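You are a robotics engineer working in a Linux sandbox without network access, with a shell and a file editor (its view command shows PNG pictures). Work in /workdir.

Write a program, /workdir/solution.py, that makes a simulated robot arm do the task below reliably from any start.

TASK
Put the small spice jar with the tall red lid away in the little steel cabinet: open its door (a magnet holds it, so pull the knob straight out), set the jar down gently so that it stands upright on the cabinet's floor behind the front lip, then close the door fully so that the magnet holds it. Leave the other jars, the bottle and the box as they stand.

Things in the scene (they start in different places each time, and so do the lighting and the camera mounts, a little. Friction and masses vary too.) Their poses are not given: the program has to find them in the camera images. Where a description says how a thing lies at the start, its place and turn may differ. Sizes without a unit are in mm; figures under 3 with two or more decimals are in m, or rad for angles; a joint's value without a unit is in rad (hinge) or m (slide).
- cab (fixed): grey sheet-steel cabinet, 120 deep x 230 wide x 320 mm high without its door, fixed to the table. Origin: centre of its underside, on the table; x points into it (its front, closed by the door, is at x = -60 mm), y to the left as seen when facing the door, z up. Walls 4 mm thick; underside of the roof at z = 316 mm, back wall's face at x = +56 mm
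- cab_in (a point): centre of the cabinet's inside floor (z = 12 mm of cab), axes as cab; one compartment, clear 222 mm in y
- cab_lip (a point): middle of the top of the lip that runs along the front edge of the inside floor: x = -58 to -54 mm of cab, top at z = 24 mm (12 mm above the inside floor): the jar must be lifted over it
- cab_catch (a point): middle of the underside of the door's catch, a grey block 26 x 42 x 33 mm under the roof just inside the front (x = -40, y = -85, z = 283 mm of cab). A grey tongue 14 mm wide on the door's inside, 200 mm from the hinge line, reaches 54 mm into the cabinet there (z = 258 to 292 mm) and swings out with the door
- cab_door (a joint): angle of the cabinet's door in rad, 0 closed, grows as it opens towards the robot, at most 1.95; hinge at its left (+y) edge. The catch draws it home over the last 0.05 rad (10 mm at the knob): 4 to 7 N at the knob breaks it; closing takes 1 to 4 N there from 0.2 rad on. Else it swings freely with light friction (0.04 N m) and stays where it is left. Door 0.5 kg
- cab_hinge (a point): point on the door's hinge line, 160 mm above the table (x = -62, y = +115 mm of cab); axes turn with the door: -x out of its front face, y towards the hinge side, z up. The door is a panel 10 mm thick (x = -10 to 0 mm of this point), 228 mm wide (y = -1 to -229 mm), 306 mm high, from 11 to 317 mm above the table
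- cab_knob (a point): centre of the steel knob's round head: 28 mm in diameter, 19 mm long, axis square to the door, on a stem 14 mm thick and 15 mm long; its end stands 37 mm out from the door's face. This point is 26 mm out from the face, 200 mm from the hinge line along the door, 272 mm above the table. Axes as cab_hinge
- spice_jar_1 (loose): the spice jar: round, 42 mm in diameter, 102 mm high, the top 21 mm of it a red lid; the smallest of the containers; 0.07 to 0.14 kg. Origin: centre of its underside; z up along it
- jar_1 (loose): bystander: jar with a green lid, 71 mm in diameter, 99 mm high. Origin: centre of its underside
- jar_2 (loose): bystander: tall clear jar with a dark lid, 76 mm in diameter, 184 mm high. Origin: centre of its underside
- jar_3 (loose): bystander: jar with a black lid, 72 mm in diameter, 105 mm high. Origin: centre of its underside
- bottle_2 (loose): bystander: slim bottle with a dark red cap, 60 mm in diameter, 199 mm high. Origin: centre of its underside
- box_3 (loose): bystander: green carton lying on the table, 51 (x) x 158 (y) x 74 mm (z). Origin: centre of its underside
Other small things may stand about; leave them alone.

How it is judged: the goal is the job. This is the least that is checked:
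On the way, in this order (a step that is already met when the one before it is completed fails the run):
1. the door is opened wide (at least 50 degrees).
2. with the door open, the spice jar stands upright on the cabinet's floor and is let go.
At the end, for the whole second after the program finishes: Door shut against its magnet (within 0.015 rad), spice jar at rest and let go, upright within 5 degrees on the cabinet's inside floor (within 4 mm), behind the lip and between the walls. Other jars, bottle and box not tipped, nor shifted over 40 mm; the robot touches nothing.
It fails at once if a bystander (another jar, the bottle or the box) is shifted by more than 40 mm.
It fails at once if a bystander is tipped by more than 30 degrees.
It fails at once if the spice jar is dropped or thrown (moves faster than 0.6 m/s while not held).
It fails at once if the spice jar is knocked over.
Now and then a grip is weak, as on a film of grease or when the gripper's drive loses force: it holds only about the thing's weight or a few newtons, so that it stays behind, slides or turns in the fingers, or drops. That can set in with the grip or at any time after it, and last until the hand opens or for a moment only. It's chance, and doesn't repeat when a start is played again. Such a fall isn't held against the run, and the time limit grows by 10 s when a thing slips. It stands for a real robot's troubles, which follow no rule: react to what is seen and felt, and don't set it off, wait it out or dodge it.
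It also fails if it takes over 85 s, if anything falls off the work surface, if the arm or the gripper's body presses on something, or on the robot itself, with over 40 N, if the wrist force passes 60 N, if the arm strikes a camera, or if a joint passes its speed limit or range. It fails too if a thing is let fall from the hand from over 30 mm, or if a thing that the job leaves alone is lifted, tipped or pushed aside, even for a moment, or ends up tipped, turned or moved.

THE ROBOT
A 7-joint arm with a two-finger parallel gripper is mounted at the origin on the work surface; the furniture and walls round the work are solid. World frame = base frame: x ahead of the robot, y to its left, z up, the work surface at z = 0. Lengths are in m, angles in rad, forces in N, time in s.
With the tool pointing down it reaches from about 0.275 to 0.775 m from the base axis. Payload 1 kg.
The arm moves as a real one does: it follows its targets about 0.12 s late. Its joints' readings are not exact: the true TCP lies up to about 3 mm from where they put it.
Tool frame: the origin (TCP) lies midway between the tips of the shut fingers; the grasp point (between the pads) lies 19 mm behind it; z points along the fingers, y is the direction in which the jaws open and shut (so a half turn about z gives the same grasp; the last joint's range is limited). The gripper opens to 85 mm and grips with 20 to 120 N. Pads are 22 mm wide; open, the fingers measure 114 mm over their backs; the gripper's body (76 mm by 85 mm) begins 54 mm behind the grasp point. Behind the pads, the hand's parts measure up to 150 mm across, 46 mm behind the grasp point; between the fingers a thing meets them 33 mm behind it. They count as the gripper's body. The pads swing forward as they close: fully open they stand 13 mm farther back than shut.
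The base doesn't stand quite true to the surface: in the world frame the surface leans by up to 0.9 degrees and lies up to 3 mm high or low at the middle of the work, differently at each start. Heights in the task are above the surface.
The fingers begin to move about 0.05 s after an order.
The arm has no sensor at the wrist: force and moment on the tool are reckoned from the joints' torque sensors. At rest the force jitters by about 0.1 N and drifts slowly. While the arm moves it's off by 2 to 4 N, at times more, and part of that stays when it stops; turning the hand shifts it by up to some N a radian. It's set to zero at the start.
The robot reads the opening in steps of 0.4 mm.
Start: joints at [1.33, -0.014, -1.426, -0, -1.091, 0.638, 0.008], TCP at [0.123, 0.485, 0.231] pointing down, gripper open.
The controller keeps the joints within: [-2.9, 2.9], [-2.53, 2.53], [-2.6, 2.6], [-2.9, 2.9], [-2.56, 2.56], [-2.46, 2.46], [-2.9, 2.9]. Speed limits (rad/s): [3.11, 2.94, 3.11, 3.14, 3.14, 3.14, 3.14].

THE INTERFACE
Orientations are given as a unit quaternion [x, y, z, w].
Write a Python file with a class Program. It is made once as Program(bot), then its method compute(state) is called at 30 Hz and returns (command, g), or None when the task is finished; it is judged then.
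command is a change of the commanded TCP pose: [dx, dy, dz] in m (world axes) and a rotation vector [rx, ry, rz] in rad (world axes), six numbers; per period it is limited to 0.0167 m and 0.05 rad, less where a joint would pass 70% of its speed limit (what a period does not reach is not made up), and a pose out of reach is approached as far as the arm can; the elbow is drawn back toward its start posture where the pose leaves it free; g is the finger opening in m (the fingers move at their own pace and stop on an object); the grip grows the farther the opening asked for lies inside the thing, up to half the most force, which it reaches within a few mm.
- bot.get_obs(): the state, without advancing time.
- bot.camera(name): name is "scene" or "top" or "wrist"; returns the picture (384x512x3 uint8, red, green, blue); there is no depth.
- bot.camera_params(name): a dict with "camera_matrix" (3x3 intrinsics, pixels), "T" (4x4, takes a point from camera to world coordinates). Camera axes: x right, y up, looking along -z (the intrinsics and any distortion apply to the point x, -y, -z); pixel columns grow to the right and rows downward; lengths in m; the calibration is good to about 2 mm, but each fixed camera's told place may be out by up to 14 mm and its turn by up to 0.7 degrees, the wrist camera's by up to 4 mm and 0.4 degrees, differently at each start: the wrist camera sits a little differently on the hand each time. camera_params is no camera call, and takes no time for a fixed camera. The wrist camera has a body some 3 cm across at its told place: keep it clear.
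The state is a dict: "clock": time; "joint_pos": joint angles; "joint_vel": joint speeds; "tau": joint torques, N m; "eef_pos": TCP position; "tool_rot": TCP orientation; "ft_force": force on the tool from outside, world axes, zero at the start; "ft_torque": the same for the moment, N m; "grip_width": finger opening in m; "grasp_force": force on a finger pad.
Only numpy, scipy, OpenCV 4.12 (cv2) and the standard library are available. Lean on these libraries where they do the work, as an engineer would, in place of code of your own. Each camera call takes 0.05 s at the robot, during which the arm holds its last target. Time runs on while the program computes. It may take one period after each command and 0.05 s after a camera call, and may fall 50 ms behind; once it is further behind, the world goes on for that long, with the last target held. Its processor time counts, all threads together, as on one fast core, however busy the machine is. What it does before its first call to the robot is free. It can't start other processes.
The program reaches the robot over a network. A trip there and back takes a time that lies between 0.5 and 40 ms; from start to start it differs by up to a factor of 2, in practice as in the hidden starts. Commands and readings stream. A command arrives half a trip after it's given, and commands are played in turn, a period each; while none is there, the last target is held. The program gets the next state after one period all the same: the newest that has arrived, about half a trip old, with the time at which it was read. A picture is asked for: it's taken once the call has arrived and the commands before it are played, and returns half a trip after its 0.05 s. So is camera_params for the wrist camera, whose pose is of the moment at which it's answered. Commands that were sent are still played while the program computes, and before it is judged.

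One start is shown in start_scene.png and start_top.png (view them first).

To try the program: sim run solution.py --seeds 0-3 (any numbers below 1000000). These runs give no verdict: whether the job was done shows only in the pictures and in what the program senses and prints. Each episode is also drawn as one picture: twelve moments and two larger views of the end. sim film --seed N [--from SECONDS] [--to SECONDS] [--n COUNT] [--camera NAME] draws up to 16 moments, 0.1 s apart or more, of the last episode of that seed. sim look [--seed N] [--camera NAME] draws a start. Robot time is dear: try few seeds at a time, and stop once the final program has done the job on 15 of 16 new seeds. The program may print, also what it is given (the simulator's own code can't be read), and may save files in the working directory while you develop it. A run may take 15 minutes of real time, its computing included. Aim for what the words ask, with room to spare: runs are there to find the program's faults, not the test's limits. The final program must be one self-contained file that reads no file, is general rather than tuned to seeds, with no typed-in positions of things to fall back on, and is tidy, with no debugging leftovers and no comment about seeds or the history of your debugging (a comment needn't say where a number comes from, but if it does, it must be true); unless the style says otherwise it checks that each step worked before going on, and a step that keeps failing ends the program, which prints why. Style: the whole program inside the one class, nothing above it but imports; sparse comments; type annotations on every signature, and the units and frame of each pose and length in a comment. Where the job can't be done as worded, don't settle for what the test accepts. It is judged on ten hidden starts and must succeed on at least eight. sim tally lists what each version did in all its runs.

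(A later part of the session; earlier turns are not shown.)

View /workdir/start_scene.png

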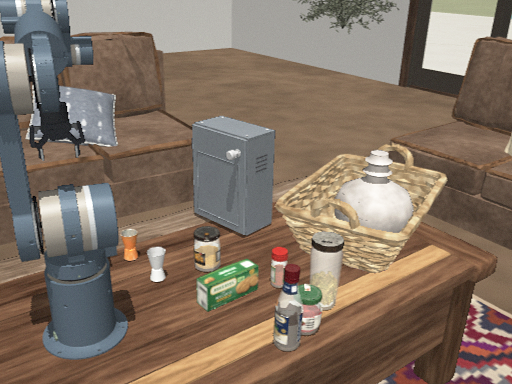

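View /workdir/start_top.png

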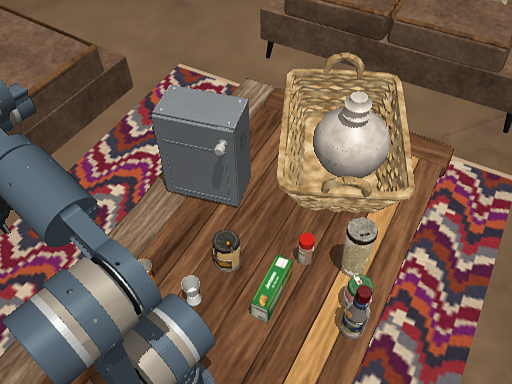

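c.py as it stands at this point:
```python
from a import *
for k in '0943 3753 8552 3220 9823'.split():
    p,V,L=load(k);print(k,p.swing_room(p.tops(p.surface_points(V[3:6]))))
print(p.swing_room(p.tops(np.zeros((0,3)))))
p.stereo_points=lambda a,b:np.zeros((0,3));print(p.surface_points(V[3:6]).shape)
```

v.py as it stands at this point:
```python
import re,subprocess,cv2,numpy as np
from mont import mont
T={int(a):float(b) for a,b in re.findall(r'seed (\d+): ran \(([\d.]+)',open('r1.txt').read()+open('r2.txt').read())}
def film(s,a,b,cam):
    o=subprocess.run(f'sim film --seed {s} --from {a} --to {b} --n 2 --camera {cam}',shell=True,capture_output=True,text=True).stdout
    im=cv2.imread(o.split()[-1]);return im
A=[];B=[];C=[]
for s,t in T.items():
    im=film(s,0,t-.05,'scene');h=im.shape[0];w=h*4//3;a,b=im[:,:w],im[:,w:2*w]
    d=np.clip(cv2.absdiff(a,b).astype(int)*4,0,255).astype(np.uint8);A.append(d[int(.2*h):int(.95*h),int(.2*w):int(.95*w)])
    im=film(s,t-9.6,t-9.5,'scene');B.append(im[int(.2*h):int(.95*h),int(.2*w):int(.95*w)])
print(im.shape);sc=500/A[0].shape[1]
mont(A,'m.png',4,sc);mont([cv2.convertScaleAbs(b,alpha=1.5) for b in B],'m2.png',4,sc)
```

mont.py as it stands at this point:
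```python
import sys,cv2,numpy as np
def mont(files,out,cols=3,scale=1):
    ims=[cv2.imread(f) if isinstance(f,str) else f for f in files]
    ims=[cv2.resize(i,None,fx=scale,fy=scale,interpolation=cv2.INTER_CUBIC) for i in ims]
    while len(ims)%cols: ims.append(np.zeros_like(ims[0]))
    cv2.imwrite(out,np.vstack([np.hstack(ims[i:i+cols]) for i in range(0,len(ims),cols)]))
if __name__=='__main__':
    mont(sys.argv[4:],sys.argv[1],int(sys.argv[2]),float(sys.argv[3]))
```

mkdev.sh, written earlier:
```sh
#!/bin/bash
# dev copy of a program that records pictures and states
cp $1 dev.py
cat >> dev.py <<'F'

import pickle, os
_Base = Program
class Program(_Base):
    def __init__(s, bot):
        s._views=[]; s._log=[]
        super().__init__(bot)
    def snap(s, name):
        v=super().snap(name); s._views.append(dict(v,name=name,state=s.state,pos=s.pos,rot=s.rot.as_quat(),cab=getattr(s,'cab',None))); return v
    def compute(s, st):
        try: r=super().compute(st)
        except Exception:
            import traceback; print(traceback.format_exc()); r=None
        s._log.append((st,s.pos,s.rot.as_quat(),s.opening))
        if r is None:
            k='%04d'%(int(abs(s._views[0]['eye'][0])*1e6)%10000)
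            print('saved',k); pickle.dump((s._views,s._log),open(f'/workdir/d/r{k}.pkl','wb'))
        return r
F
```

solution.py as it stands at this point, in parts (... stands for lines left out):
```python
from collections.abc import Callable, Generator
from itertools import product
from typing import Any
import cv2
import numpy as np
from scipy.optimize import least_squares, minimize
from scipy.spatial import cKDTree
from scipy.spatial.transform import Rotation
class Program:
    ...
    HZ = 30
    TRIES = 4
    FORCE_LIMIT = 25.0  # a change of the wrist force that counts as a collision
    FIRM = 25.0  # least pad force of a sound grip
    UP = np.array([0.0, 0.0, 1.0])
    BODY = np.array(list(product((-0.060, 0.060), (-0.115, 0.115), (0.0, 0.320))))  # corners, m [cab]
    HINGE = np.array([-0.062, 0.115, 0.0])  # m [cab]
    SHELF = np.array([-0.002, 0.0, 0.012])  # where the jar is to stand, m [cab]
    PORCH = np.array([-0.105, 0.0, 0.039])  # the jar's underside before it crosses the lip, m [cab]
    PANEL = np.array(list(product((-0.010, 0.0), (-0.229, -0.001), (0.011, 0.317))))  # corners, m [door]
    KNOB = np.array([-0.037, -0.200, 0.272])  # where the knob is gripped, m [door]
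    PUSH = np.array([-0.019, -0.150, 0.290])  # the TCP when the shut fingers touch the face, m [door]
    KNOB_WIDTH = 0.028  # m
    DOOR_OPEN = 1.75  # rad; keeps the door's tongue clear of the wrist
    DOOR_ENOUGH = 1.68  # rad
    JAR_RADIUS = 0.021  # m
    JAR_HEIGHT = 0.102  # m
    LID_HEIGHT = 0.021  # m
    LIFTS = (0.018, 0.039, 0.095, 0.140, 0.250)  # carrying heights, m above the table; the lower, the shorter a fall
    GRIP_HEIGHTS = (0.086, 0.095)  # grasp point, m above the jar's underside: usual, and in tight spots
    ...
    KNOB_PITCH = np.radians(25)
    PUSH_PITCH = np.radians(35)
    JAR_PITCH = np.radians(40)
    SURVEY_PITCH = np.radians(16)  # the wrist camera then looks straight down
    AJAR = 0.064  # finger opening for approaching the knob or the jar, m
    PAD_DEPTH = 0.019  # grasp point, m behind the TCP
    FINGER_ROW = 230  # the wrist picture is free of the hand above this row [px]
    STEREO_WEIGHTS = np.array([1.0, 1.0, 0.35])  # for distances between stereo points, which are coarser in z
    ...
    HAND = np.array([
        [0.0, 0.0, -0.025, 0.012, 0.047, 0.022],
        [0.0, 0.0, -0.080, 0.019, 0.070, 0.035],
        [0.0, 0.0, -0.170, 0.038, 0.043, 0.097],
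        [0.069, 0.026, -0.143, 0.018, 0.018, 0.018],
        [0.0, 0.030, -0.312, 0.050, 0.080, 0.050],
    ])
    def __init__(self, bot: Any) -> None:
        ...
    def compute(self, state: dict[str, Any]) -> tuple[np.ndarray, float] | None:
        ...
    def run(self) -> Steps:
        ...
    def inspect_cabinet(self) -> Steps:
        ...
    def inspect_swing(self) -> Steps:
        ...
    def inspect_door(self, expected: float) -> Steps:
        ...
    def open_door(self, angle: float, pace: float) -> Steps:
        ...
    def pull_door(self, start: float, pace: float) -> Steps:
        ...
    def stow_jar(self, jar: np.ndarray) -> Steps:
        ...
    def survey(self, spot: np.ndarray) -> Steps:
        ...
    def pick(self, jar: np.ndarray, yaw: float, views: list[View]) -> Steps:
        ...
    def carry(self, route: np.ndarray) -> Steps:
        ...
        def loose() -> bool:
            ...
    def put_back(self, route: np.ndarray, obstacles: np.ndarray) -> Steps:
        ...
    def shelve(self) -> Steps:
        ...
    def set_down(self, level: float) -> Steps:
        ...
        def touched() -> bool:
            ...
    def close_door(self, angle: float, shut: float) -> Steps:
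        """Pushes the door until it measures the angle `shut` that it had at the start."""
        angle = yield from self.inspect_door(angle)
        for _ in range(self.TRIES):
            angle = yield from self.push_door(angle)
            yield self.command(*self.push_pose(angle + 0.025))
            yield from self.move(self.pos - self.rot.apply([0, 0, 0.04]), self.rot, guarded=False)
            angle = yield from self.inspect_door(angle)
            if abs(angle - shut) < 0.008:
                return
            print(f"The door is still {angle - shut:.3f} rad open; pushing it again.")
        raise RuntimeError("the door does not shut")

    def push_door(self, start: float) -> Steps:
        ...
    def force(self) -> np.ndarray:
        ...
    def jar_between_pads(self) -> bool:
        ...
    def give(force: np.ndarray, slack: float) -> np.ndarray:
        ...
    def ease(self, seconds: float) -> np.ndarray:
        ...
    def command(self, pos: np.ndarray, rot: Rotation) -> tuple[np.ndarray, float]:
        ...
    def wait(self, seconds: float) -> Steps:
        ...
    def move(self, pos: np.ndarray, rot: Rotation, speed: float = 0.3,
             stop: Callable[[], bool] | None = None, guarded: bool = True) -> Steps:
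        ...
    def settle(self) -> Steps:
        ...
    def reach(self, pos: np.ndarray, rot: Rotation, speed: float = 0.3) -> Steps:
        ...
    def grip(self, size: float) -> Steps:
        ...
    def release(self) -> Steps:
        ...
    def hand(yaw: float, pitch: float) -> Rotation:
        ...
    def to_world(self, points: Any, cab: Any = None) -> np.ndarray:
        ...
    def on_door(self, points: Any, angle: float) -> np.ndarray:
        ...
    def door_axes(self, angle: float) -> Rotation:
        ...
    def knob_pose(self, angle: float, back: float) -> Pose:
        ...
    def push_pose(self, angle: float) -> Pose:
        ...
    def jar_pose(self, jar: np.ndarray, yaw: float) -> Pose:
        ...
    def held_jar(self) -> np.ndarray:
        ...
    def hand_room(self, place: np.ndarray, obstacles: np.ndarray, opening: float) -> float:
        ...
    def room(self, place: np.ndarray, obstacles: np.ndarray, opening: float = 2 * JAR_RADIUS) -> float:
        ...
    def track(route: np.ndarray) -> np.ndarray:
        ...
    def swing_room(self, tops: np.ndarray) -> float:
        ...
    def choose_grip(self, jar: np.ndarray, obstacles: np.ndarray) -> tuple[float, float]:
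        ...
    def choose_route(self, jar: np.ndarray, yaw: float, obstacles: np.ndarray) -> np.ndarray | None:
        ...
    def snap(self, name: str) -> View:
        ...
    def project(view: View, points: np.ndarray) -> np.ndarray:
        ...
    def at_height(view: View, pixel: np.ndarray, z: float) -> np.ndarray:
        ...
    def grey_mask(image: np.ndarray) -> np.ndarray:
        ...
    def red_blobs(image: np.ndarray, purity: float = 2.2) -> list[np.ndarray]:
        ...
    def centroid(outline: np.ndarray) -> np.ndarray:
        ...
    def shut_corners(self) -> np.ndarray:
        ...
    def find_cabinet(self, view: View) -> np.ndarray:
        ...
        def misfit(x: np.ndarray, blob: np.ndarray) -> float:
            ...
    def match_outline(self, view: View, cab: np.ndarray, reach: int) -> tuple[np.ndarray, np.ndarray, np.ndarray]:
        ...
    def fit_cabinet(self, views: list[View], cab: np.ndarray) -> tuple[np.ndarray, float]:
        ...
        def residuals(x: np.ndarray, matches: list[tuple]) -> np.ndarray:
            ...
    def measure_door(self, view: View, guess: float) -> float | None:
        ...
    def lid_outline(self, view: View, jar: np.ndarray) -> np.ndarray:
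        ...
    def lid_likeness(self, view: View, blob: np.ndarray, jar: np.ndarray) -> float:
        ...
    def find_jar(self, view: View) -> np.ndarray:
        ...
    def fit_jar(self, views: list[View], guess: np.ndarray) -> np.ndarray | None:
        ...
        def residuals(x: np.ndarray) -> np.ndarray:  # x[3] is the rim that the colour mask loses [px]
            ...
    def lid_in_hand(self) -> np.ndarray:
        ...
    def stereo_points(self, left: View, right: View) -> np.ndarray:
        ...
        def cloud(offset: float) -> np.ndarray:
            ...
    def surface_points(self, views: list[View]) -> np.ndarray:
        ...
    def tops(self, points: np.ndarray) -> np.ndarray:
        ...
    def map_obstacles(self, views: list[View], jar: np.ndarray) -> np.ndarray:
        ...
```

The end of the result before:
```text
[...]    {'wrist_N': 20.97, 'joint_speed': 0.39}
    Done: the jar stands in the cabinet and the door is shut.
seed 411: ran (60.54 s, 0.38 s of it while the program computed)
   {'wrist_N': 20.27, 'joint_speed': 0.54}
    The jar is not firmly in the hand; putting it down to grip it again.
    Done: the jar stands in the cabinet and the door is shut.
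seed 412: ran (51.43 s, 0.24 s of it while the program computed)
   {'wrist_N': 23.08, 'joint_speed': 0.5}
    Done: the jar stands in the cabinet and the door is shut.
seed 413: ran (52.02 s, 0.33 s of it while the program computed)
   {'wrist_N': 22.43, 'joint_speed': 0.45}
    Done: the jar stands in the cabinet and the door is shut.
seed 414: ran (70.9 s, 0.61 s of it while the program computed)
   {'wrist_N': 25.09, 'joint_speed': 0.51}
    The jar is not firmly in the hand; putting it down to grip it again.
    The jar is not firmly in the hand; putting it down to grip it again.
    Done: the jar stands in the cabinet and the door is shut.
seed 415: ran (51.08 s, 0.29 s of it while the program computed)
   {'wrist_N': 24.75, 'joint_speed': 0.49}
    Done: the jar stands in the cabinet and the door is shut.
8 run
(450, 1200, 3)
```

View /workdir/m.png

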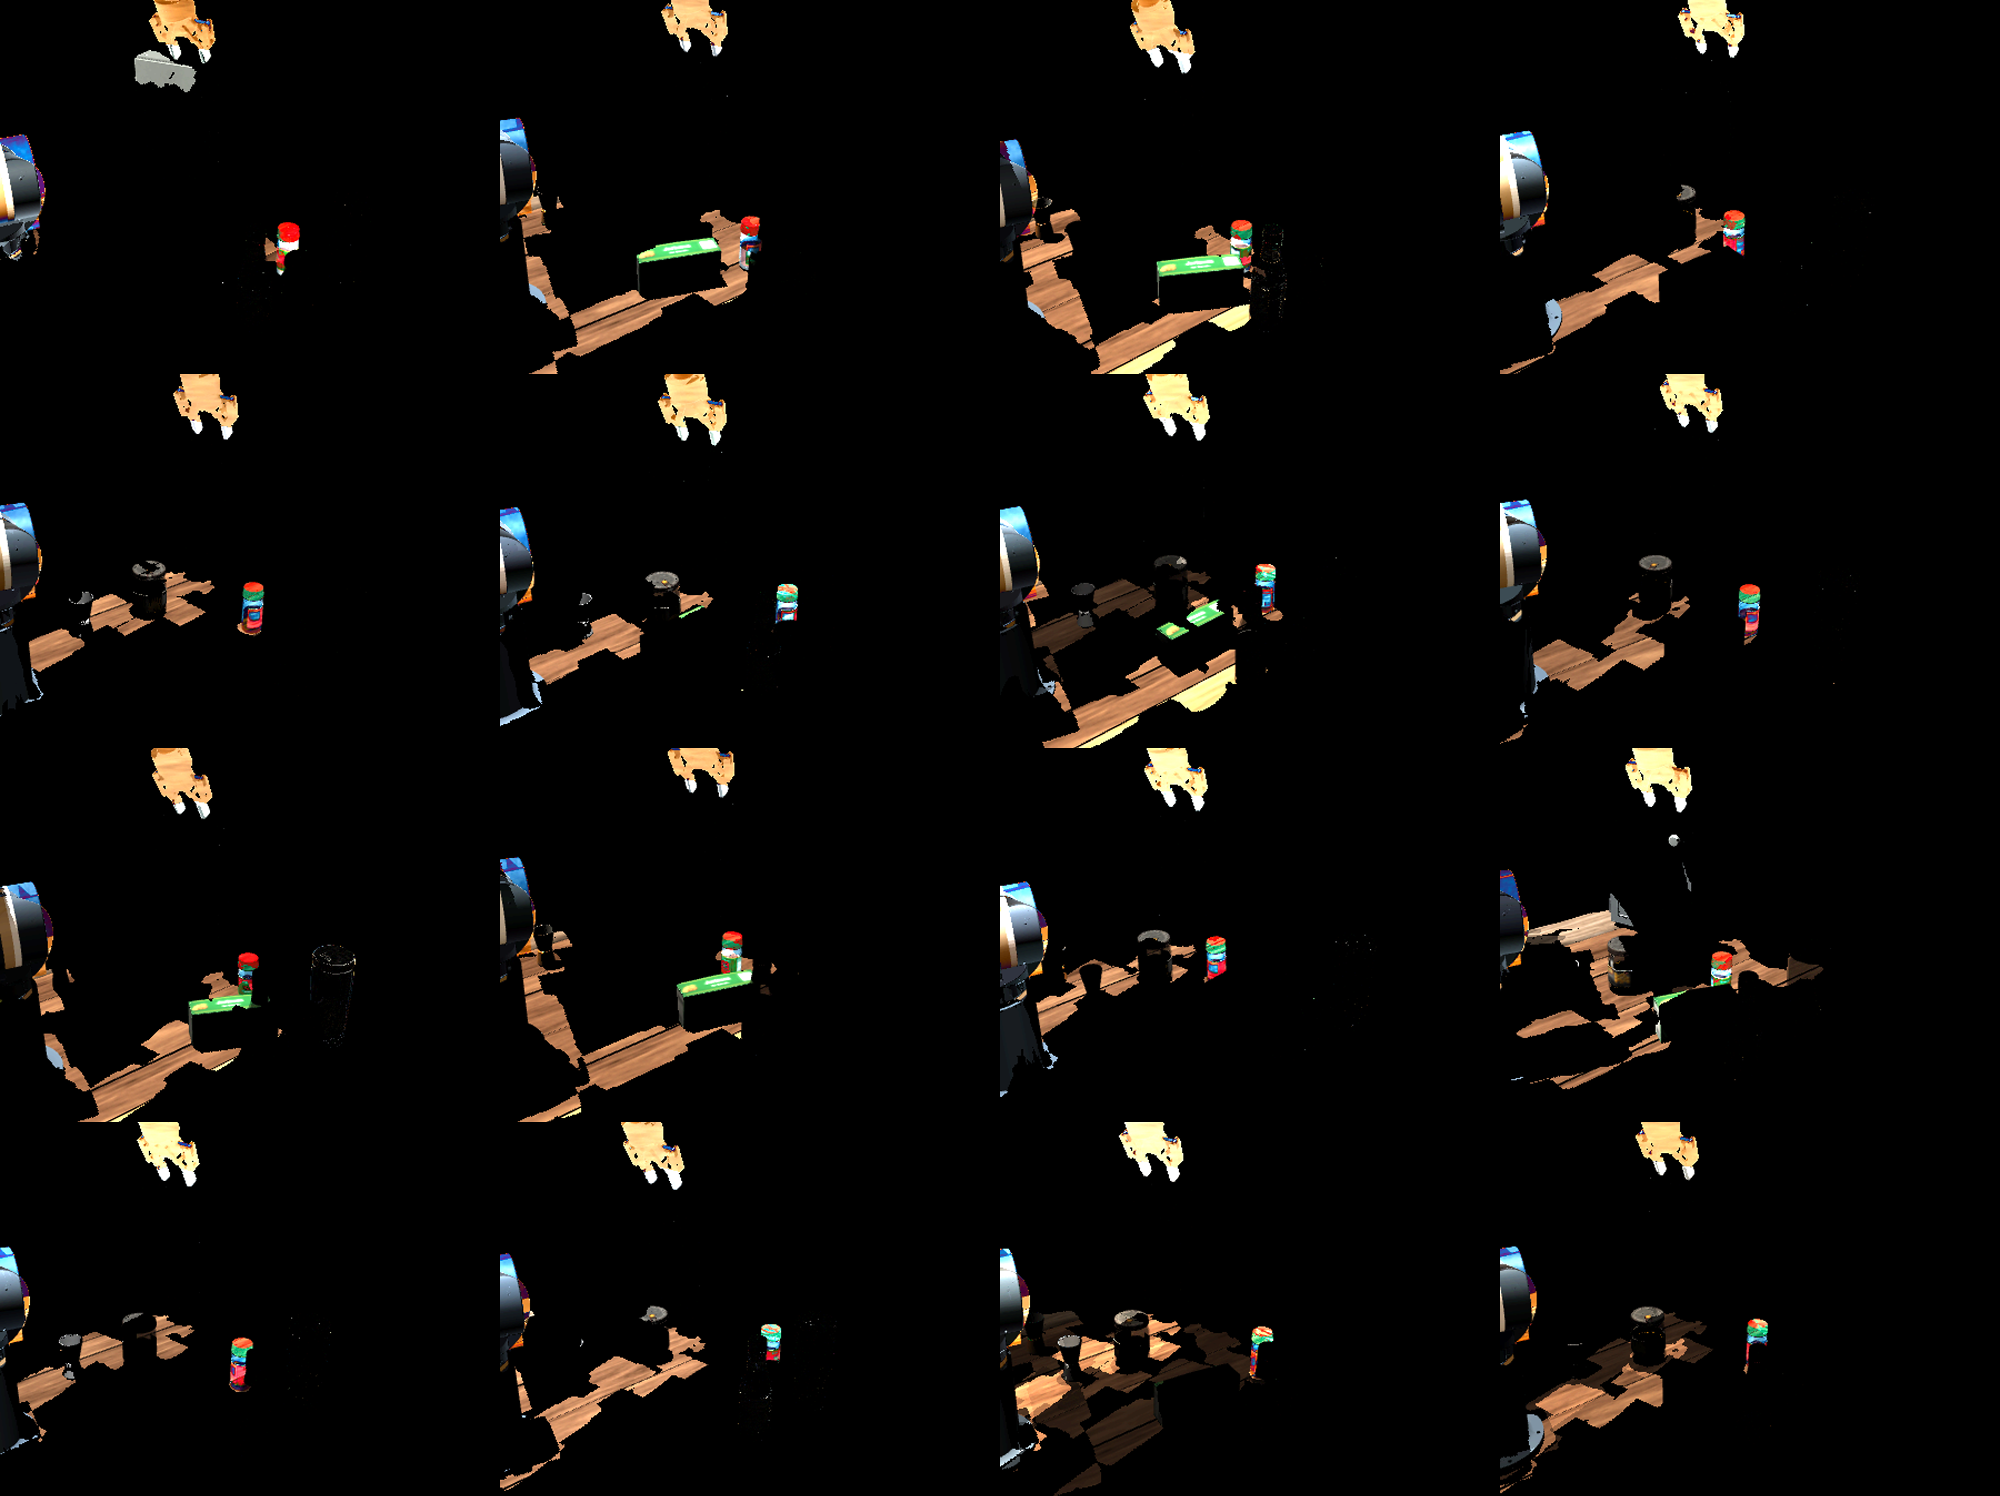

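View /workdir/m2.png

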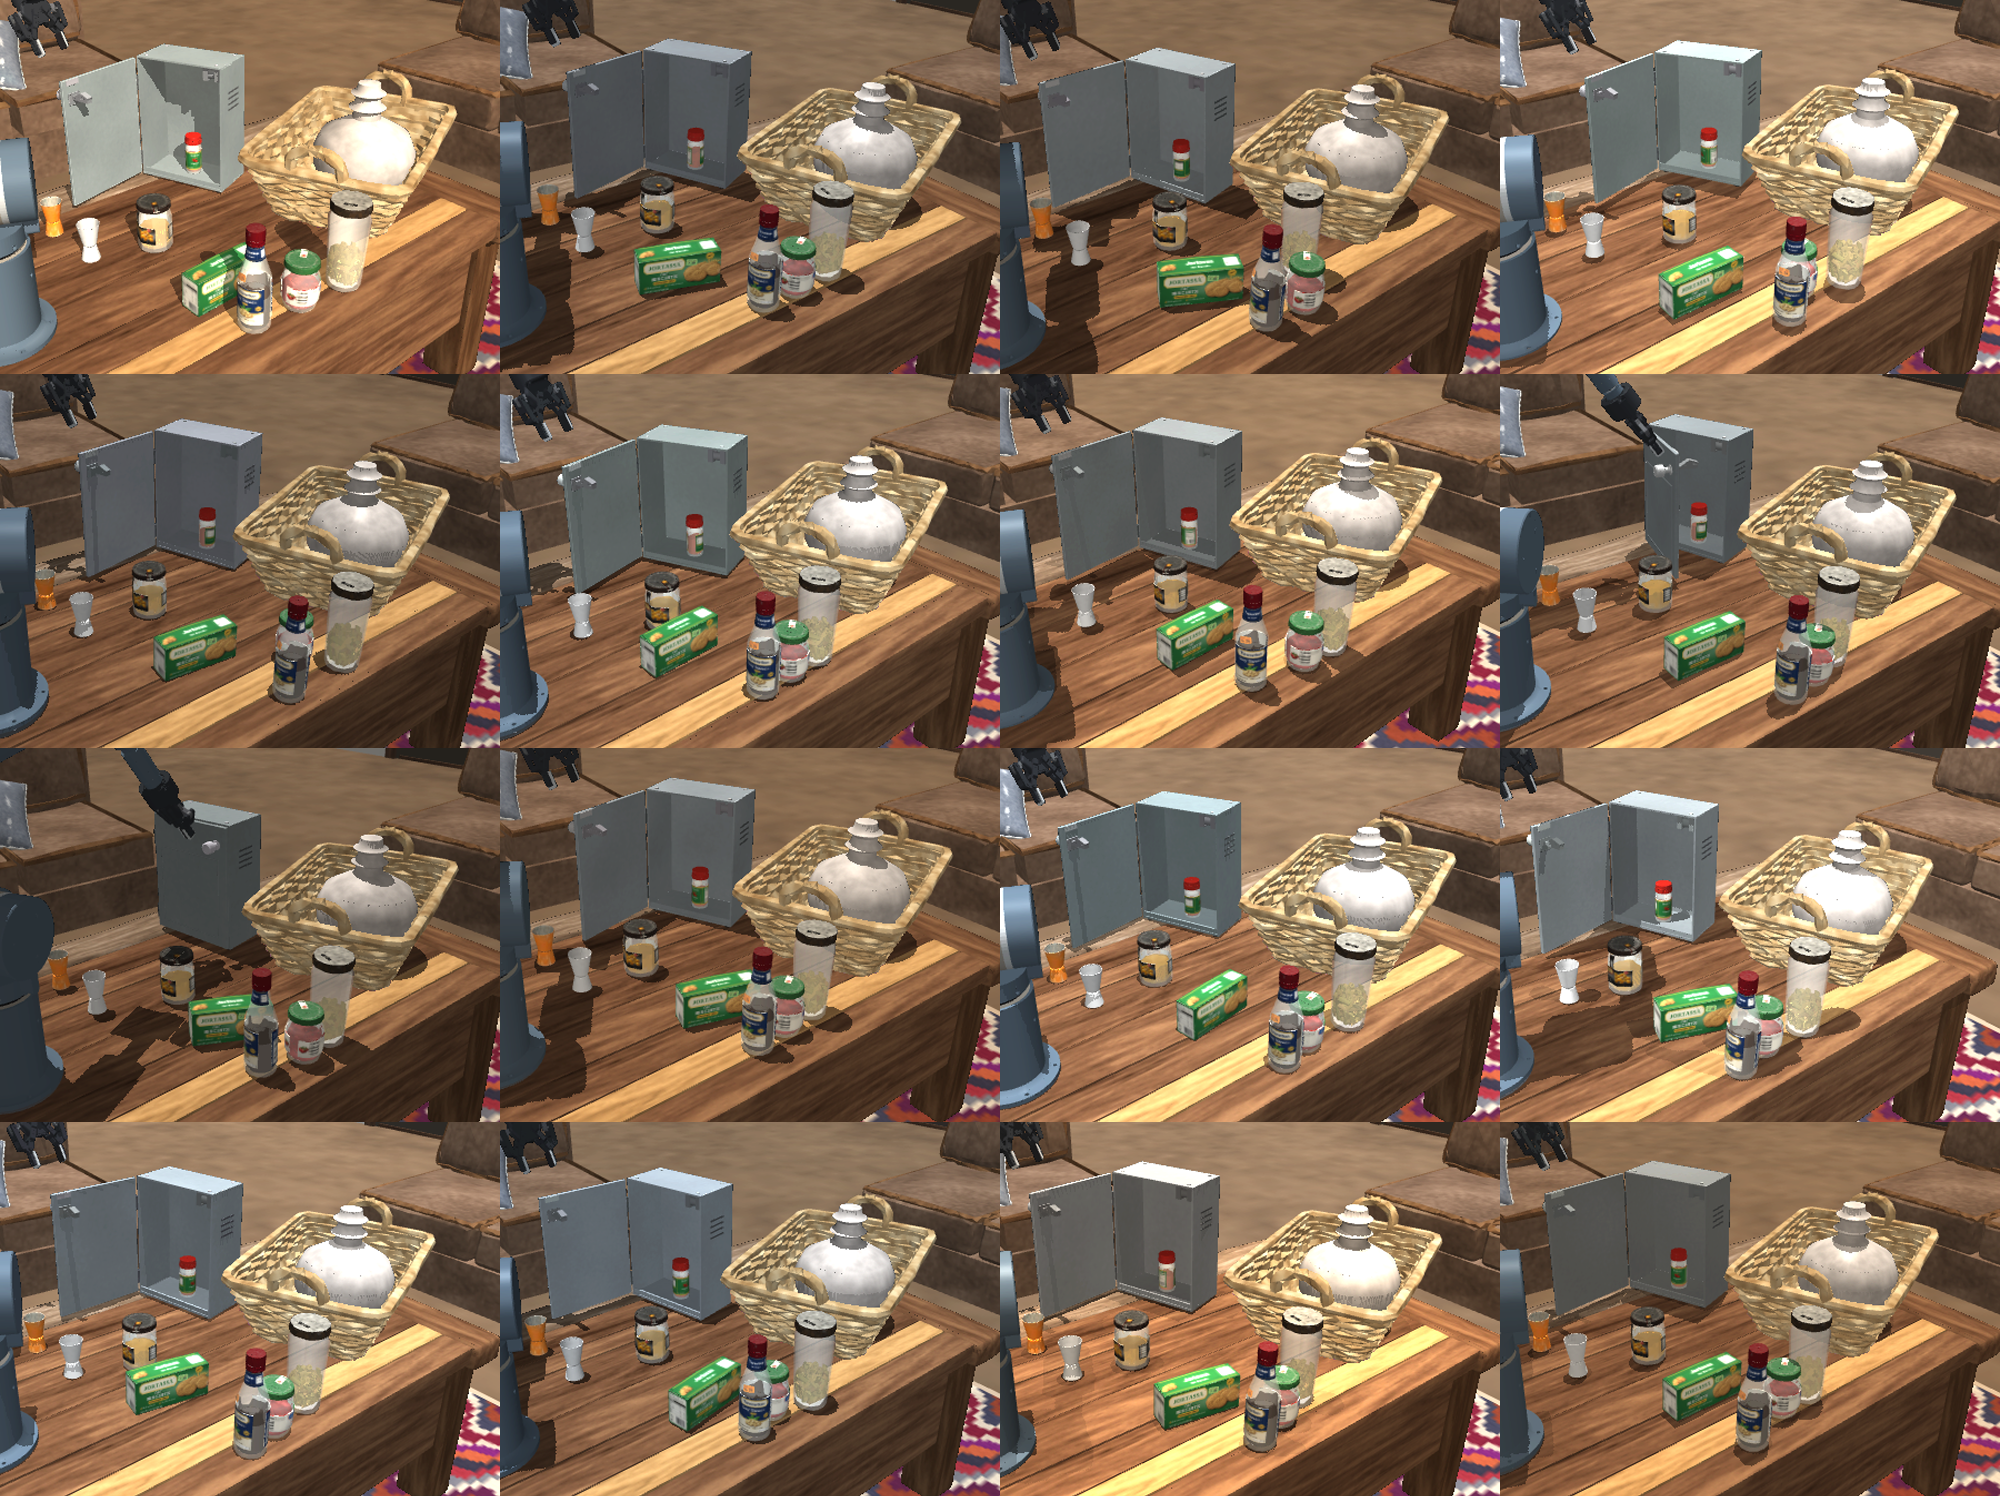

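```bash
cd /workdir; cat > c.py <<'E'
import subprocess,cv2,numpy as np
def film(s,a,b,cam):
    im=cv2.imread(subprocess.run(f'sim film --seed {s} --from {a} --to {b} --n 2 --camera {cam}',shell=True,capture_output=True,text=True).stdout.split()[-1]);return im[:,:600],im[:,600:1200]
a,b=film(408,0,66,'scene');c,_=film(408,41,41.2,'scene')
cr=lambda i,g=2:cv2.resize(cv2.convertScaleAbs(i[110:280,180:370],alpha=g),None,fx=2.6,fy=2.6,interpolation=cv2.INTER_NEAREST)
cv2.imwrite('m.png',np.hstack([cr(c),cr(a),cr(b),cr(cv2.absdiff(a,b),6)]))
E
python3 c.py
```

View /workdir/m.png

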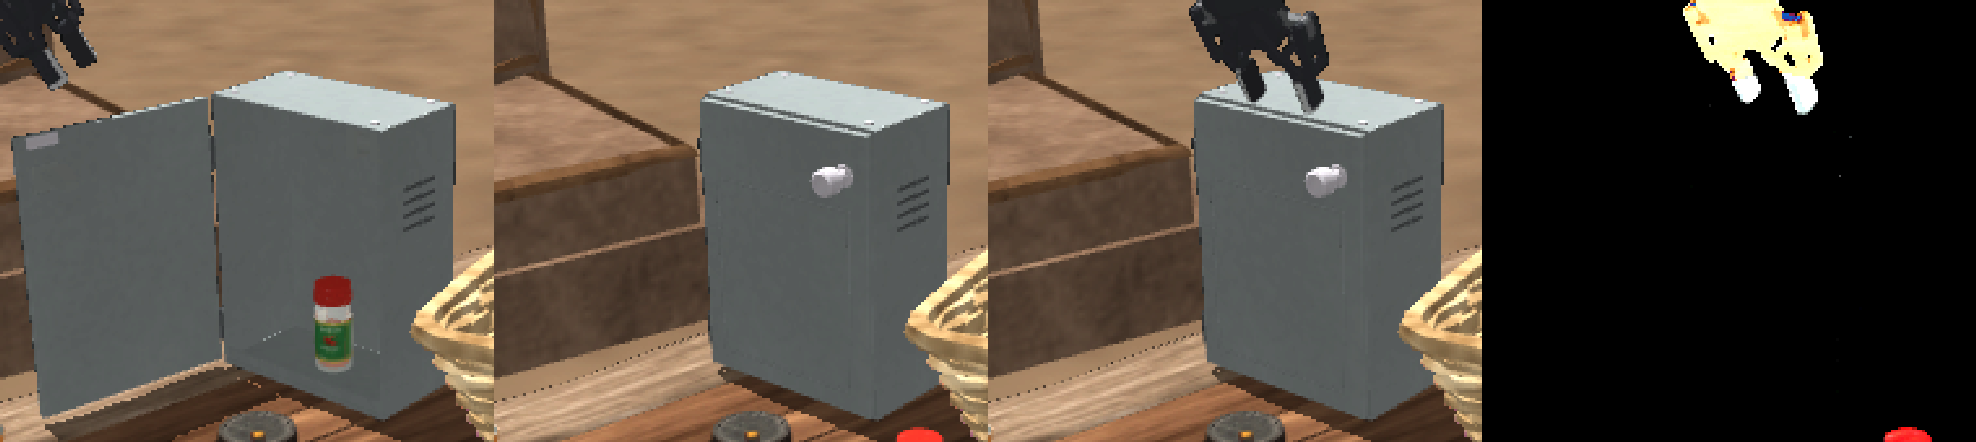

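```bash
cd /workdir; sed -i 's/if abs(angle - shut) < 0.008:/if abs(angle - shut) < 0.013:/' solution.py; sim run solution.py --seeds 407,408 | tee r1.txt | grep -v -e drawn -e printed:; : > r2.txt; python3 v.py; python3 mont.py m3.png 1 1 m.png m2.png; grep -c -i -e DBG -e seed solution.py; sim tally | tail -8; mkdir -p dev && mv a.py b.py c.py c2.py g.py ed.py fit.py kin.py lib.py plan.py probe*.py show.py st.py tr.py v.py v1.py v_before_arc.py keep.py dev.py olddev.py dbg_version.py mont.py mkdev.sh *.txt m.png m2.png d dev/; rm -rf __pycache__; ls
```

View /workdir/m3.png

```text
seed 407: ran (50.85 s, 0.2 s of it while the program computed)
  peaks (forces smoothed over 0.04 s; joint_speed as a share of its limit): {'wrist_N': 18.9, 'joint_speed': 0.49}
    Done: the jar stands in the cabinet and the door is shut.
seed 408: ran (51.81 s, 0.2 s of it while the program computed)
  peaks (forces smoothed over 0.04 s; joint_speed as a share of its limit): {'wrist_N': 23.02, 'joint_speed': 0.43}
    Done: the jar stands in the cabinet and the door is shut.
2 run
(450, 1200, 3)
0
version 12, dev.py: 1 runs, on seeds 205; peak wrist force 21 N, highest fall 0 mm, largest shift of a thing to be left alone 19 mm
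version 13, dev.py: 2 runs, on seeds 205-206; peak wrist force 21 N, highest fall 0 mm, largest shift of a thing to be left alone 1 mm
version 14, solution.py: 16 runs, on seeds 300-315; peak wrist force 26 N, highest fall 0 mm, largest shift of a thing to be left alone 32 mm
version 15, probe3.py: 16 runs, on seeds 300-315; peak wrist force 0 N, highest fall 0 mm, largest shift of a thing to be left alone 1 mm
version 16, dev.py: 6 runs, on seeds 11,301,306,309,313,315; peak wrist force 1 N, highest fall 0 mm, largest shift of a thing to be left alone 0 mm
version 17, solution.py: 3 runs, on seeds 301,304,309; peak wrist force 21 N, highest fall 0 mm, largest shift of a thing to be left alone 1 mm
version 18, solution.py: 16 runs, on seeds 400-415; peak wrist force 25 N, highest fall 0 mm, largest shift of a thing to be left alone 1 mm
version 19, solution.py as it stands: 2 runs, on seeds 407-408; peak wrist force 23 N, highest fall 0 mm, largest shift of a thing to be left alone 1 mm
dev
m3.png
pics
solution.py
start_scene.png
start_top.png
```

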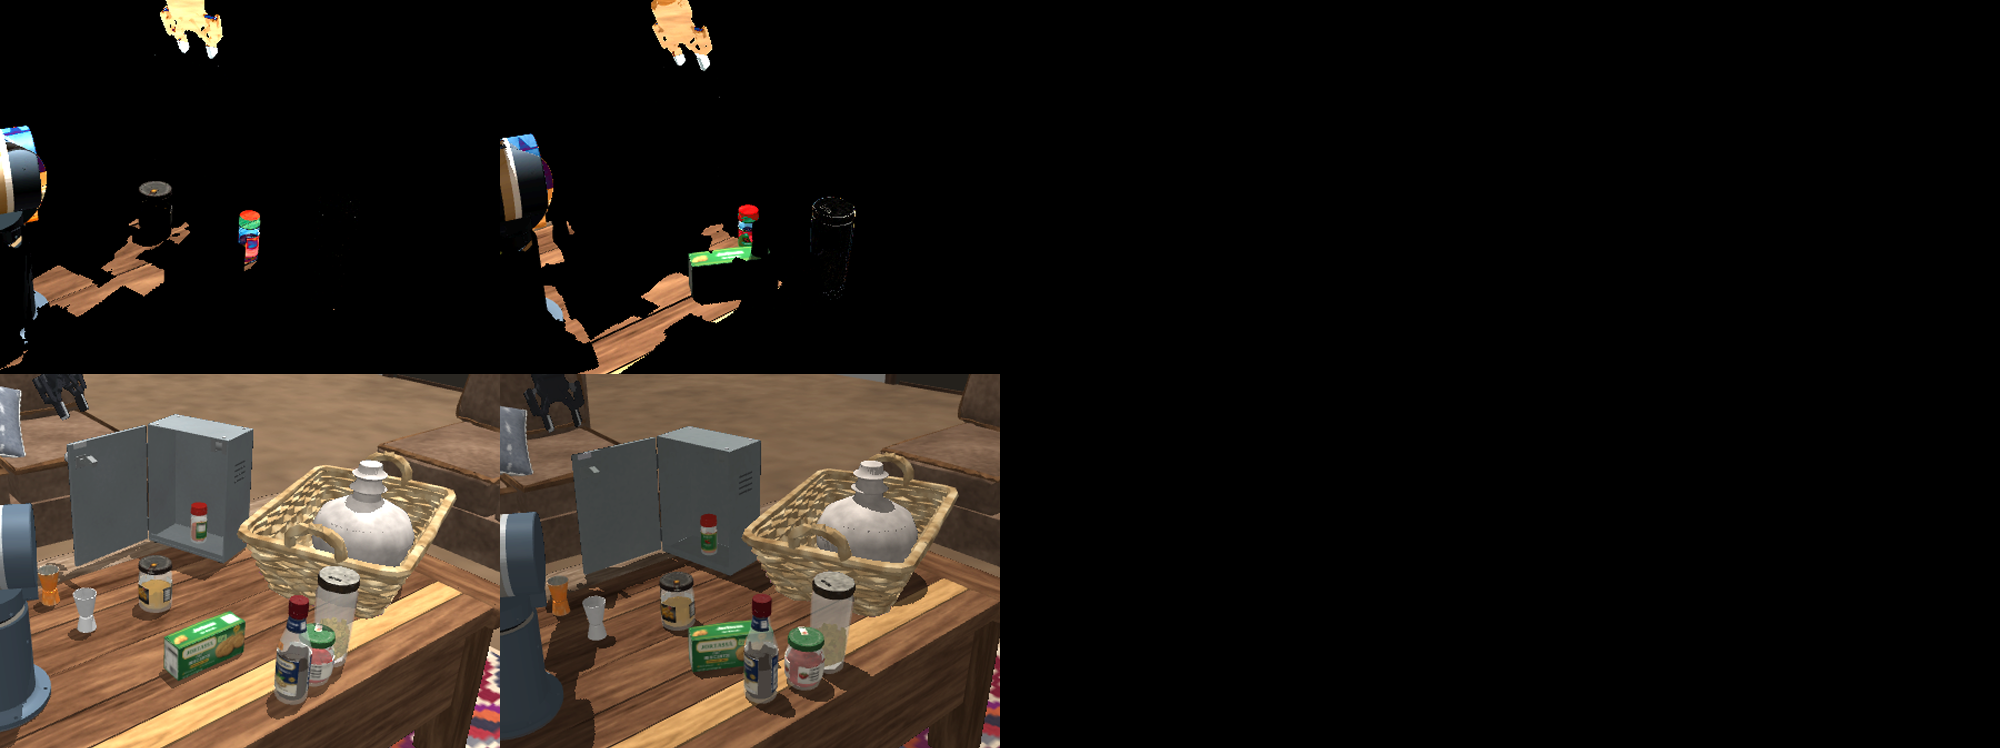

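```bash
cd /workdir; mv m3.png dev/; sim tally; ls pics | grep _205
```

```text
versions 1-7: 29 runs
version 8, dev.py: 2 runs, on seeds 3,21; peak wrist force 22 N, highest fall 18 mm, largest shift of a thing to be left alone 19 mm
version 9, solution.py: 8 runs, on seeds 100-107; peak wrist force 22 N, highest fall 0 mm, largest shift of a thing to be left alone 146 mm
version 10, dev.py: 2 runs, on seeds 104,106; peak wrist force 22 N, highest fall 0 mm, largest shift of a thing to be left alone 1 mm
version 11, solution.py: 10 runs, on seeds 104,106,200-207; peak wrist force 25 N, highest fall 0 mm, largest shift of a thing to be left alone 19 mm
version 12, dev.py: 1 runs, on seeds 205; peak wrist force 21 N, highest fall 0 mm, largest shift of a thing to be left alone 19 mm
version 13, dev.py: 2 runs, on seeds 205-206; peak wrist force 21 N, highest fall 0 mm, largest shift of a thing to be left alone 1 mm
version 14, solution.py: 16 runs, on seeds 300-315; peak wrist force 26 N, highest fall 0 mm, largest shift of a thing to be left alone 32 mm
version 15, probe3.py: 16 runs, on seeds 300-315; peak wrist force 0 N, highest fall 0 mm, largest shift of a thing to be left alone 1 mm
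version 16, dev.py: 6 runs, on seeds 11,301,306,309,313,315; peak wrist force 1 N, highest fall 0 mm, largest shift of a thing to be left alone 0 mm
version 17, solution.py: 3 runs, on seeds 301,304,309; peak wrist force 21 N, highest fall 0 mm, largest shift of a thing to be left alone 1 mm
version 18, solution.py: 16 runs, on seeds 400-415; peak wrist force 25 N, highest fall 0 mm, largest shift of a thing to be left alone 1 mm
version 19, solution.py as it stands: 2 runs, on seeds 407-408; peak wrist force 23 N, highest fall 0 mm, largest shift of a thing to be left alone 1 mm
film_51_205.png
film_52_205.png
film_54_205.png
```

```bash
cd /workdir/dev; cat > v2.py <<'E'
import subprocess,cv2,numpy as np
from mont import mont
def film(s,a,b,cam):
    im=cv2.imread(subprocess.run(f'sim film --seed {s} --from {a} --to {b} --n 2 --camera {cam}',shell=True,capture_output=True,text=True).stdout.split()[-1]);return im[:,:600],im[:,600:1200]
o=[]
for s,t in {100:49.6,101:47.2,102:48.1,103:46.2,105:47.1,107:47.1,200:49.3,201:47.2,202:47.9,203:59.6,204:47.3,207:47.5}.items():
    a,b=film(s,0,t,'scene');d=np.clip(cv2.absdiff(a,b).astype(int)*4,0,255).astype(np.uint8);cv2.putText(d,str(s),(500,40),0,1,(255,255,255),2);o.append(d)
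mont(o,'m.png',4,.8)
E
python3 v2.py
```

View /workdir/dev/m.png

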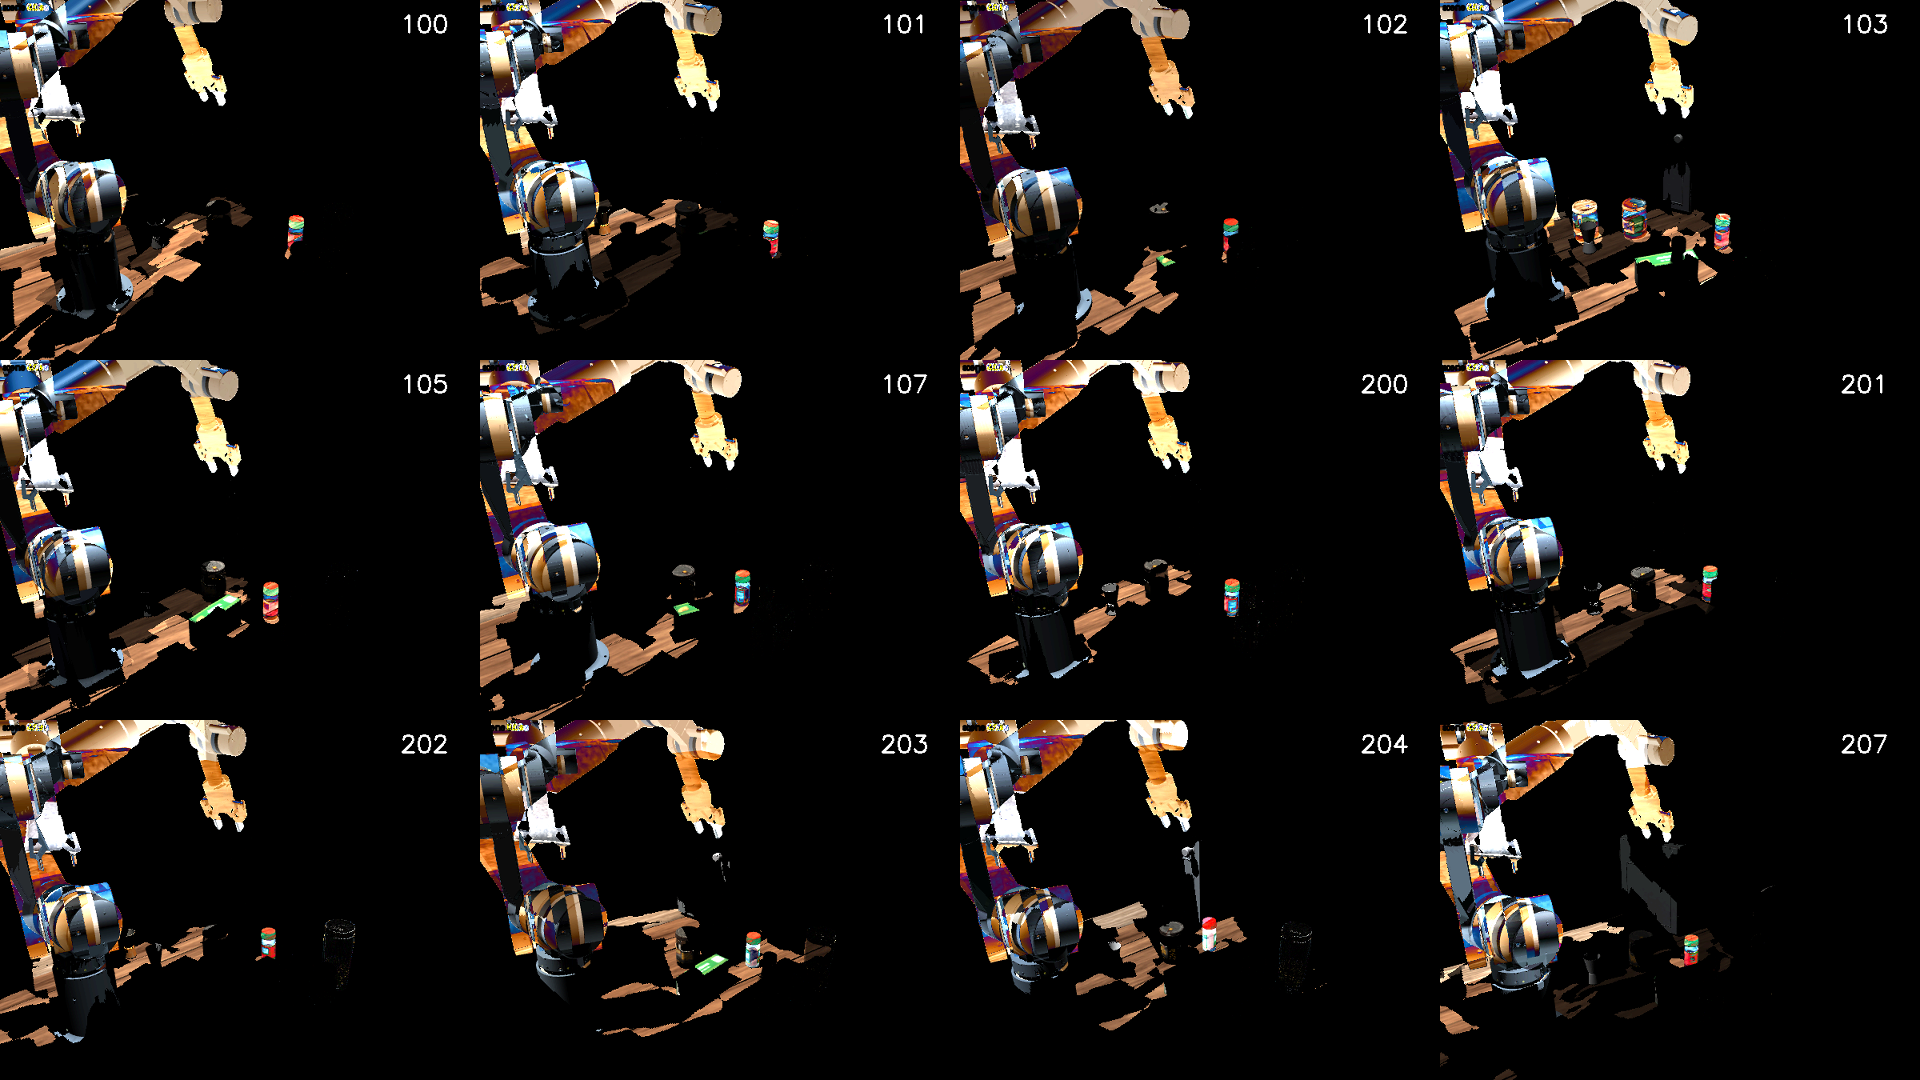

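```bash
cd /workdir && sim film --seed 103 --from 8 --to 14 --n 12 --camera top; ls -t *.png | head -3
```

```text
picture: /workdir/pics/part_77_103.png
start_scene.png
start_top.png
```

View /workdir/pics/part_77_103.png

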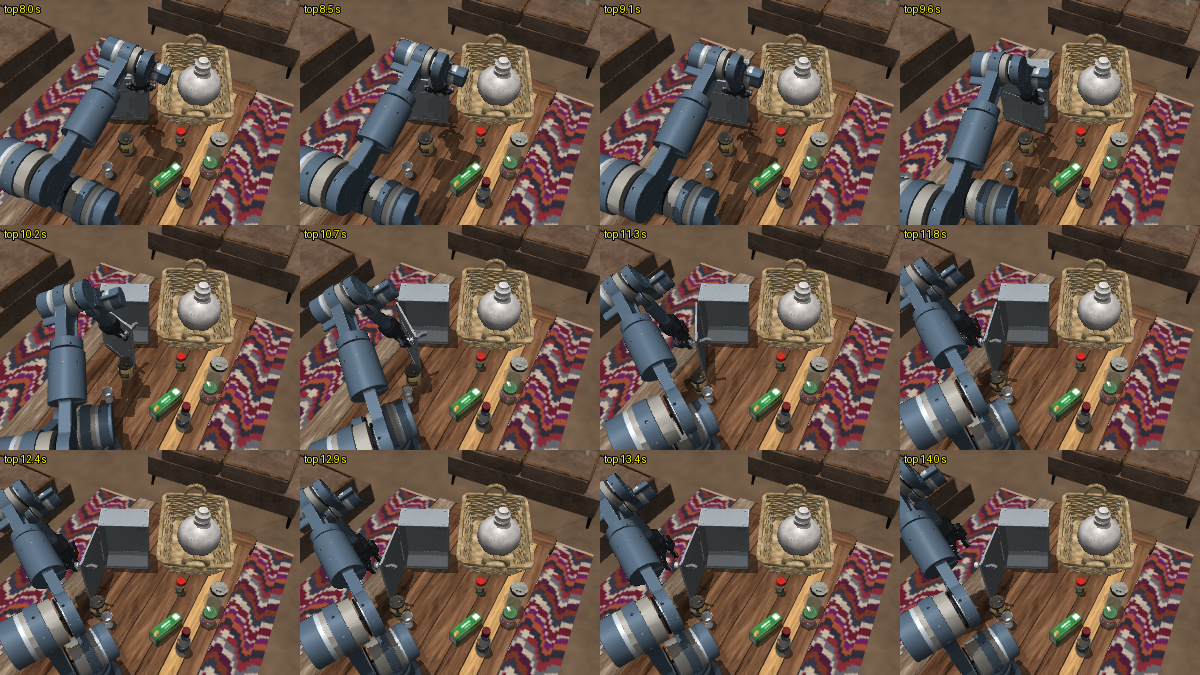

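```bash
cd /workdir && sim run solution.py --seeds 103 && sim tally | tail -25
```

```text
seed 103: ran (11.12 s, 0.2 s of it while the program computed)
  peaks (forces smoothed over 0.04 s; joint_speed as a share of its limit): {'wrist_N': 1.08, 'joint_speed': 0.35}
  printed:
    Stopped: a thing stands 34 mm inside the door's swing and would be pushed aside.
seed 103 drawn, picture: /workdir/pics/film_114_103.png
1 run
versions 1-7: 29 runs
version 8, dev.py: 2 runs, on seeds 3,21; peak wrist force 22 N, highest fall 18 mm, largest shift of a thing to be left alone 19 mm
version 9, solution.py: 8 runs, on seeds 100-107; peak wrist force 22 N, highest fall 0 mm, largest shift of a thing to be left alone 146 mm
version 10, dev.py: 2 runs, on seeds 104,106; peak wrist force 22 N, highest fall 0 mm, largest shift of a thing to be left alone 1 mm
version 11, solution.py: 10 runs, on seeds 104,106,200-207; peak wrist force 25 N, highest fall 0 mm, largest shift of a thing to be left alone 19 mm
version 12, dev.py: 1 runs, on seeds 205; peak wrist force 21 N, highest fall 0 mm, largest shift of a thing to be left alone 19 mm
version 13, dev.py: 2 runs, on seeds 205-206; peak wrist force 21 N, highest fall 0 mm, largest shift of a thing to be left alone 1 mm
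version 14, solution.py: 16 runs, on seeds 300-315; peak wrist force 26 N, highest fall 0 mm, largest shift of a thing to be left alone 32 mm
version 15, probe3.py: 16 runs, on seeds 300-315; peak wrist force 0 N, highest fall 0 mm, largest shift of a thing to be left alone 1 mm
version 16, dev.py: 6 runs, on seeds 11,301,306,309,313,315; peak wrist force 1 N, highest fall 0 mm, largest shift of a thing to be left alone 0 mm
version 17, solution.py: 3 runs, on seeds 301,304,309; peak wrist force 21 N, highest fall 0 mm, largest shift of a thing to be left alone 1 mm
version 18, solution.py: 16 runs, on seeds 400-415; peak wrist force 25 N, highest fall 0 mm, largest shift of a thing to be left alone 1 mm
version 19, solution.py as it stands: 3 runs, on seeds 103,407-408; peak wrist force 23 N, highest fall 0 mm, largest shift of a thing to be left alone 1 mm
```

```bash
cd /workdir && python3 -m py_compile solution.py && wc -l solution.py && grep -nE "DBG|seed|open\(|imwrite|np\.(save|load)" solution.py; head -20 solution.py; rm -rf __pycache__
```

```text
720 solution.py
from collections.abc import Callable, Generator
from itertools import product
from typing import Any

import cv2
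import numpy as np
from scipy.optimize import least_squares, minimize
from scipy.spatial import cKDTree
from scipy.spatial.transform import Rotation


class Program:
    """Opens the cabinet, stands the spice jar in it and shuts the door.

    Lengths are in m, angles in rad, forces in N. Points and poses are in the world frame unless
    marked [cab], [door] (cab_hinge's axes, origin at table level), [tool] or [px].
    A hand pose is (TCP position, rotation); a cabinet pose is (x, y, z, yaw, lean x, lean y);
    a place is (x, y, z) of the held jar's underside and the hand's yaw.
    """
```

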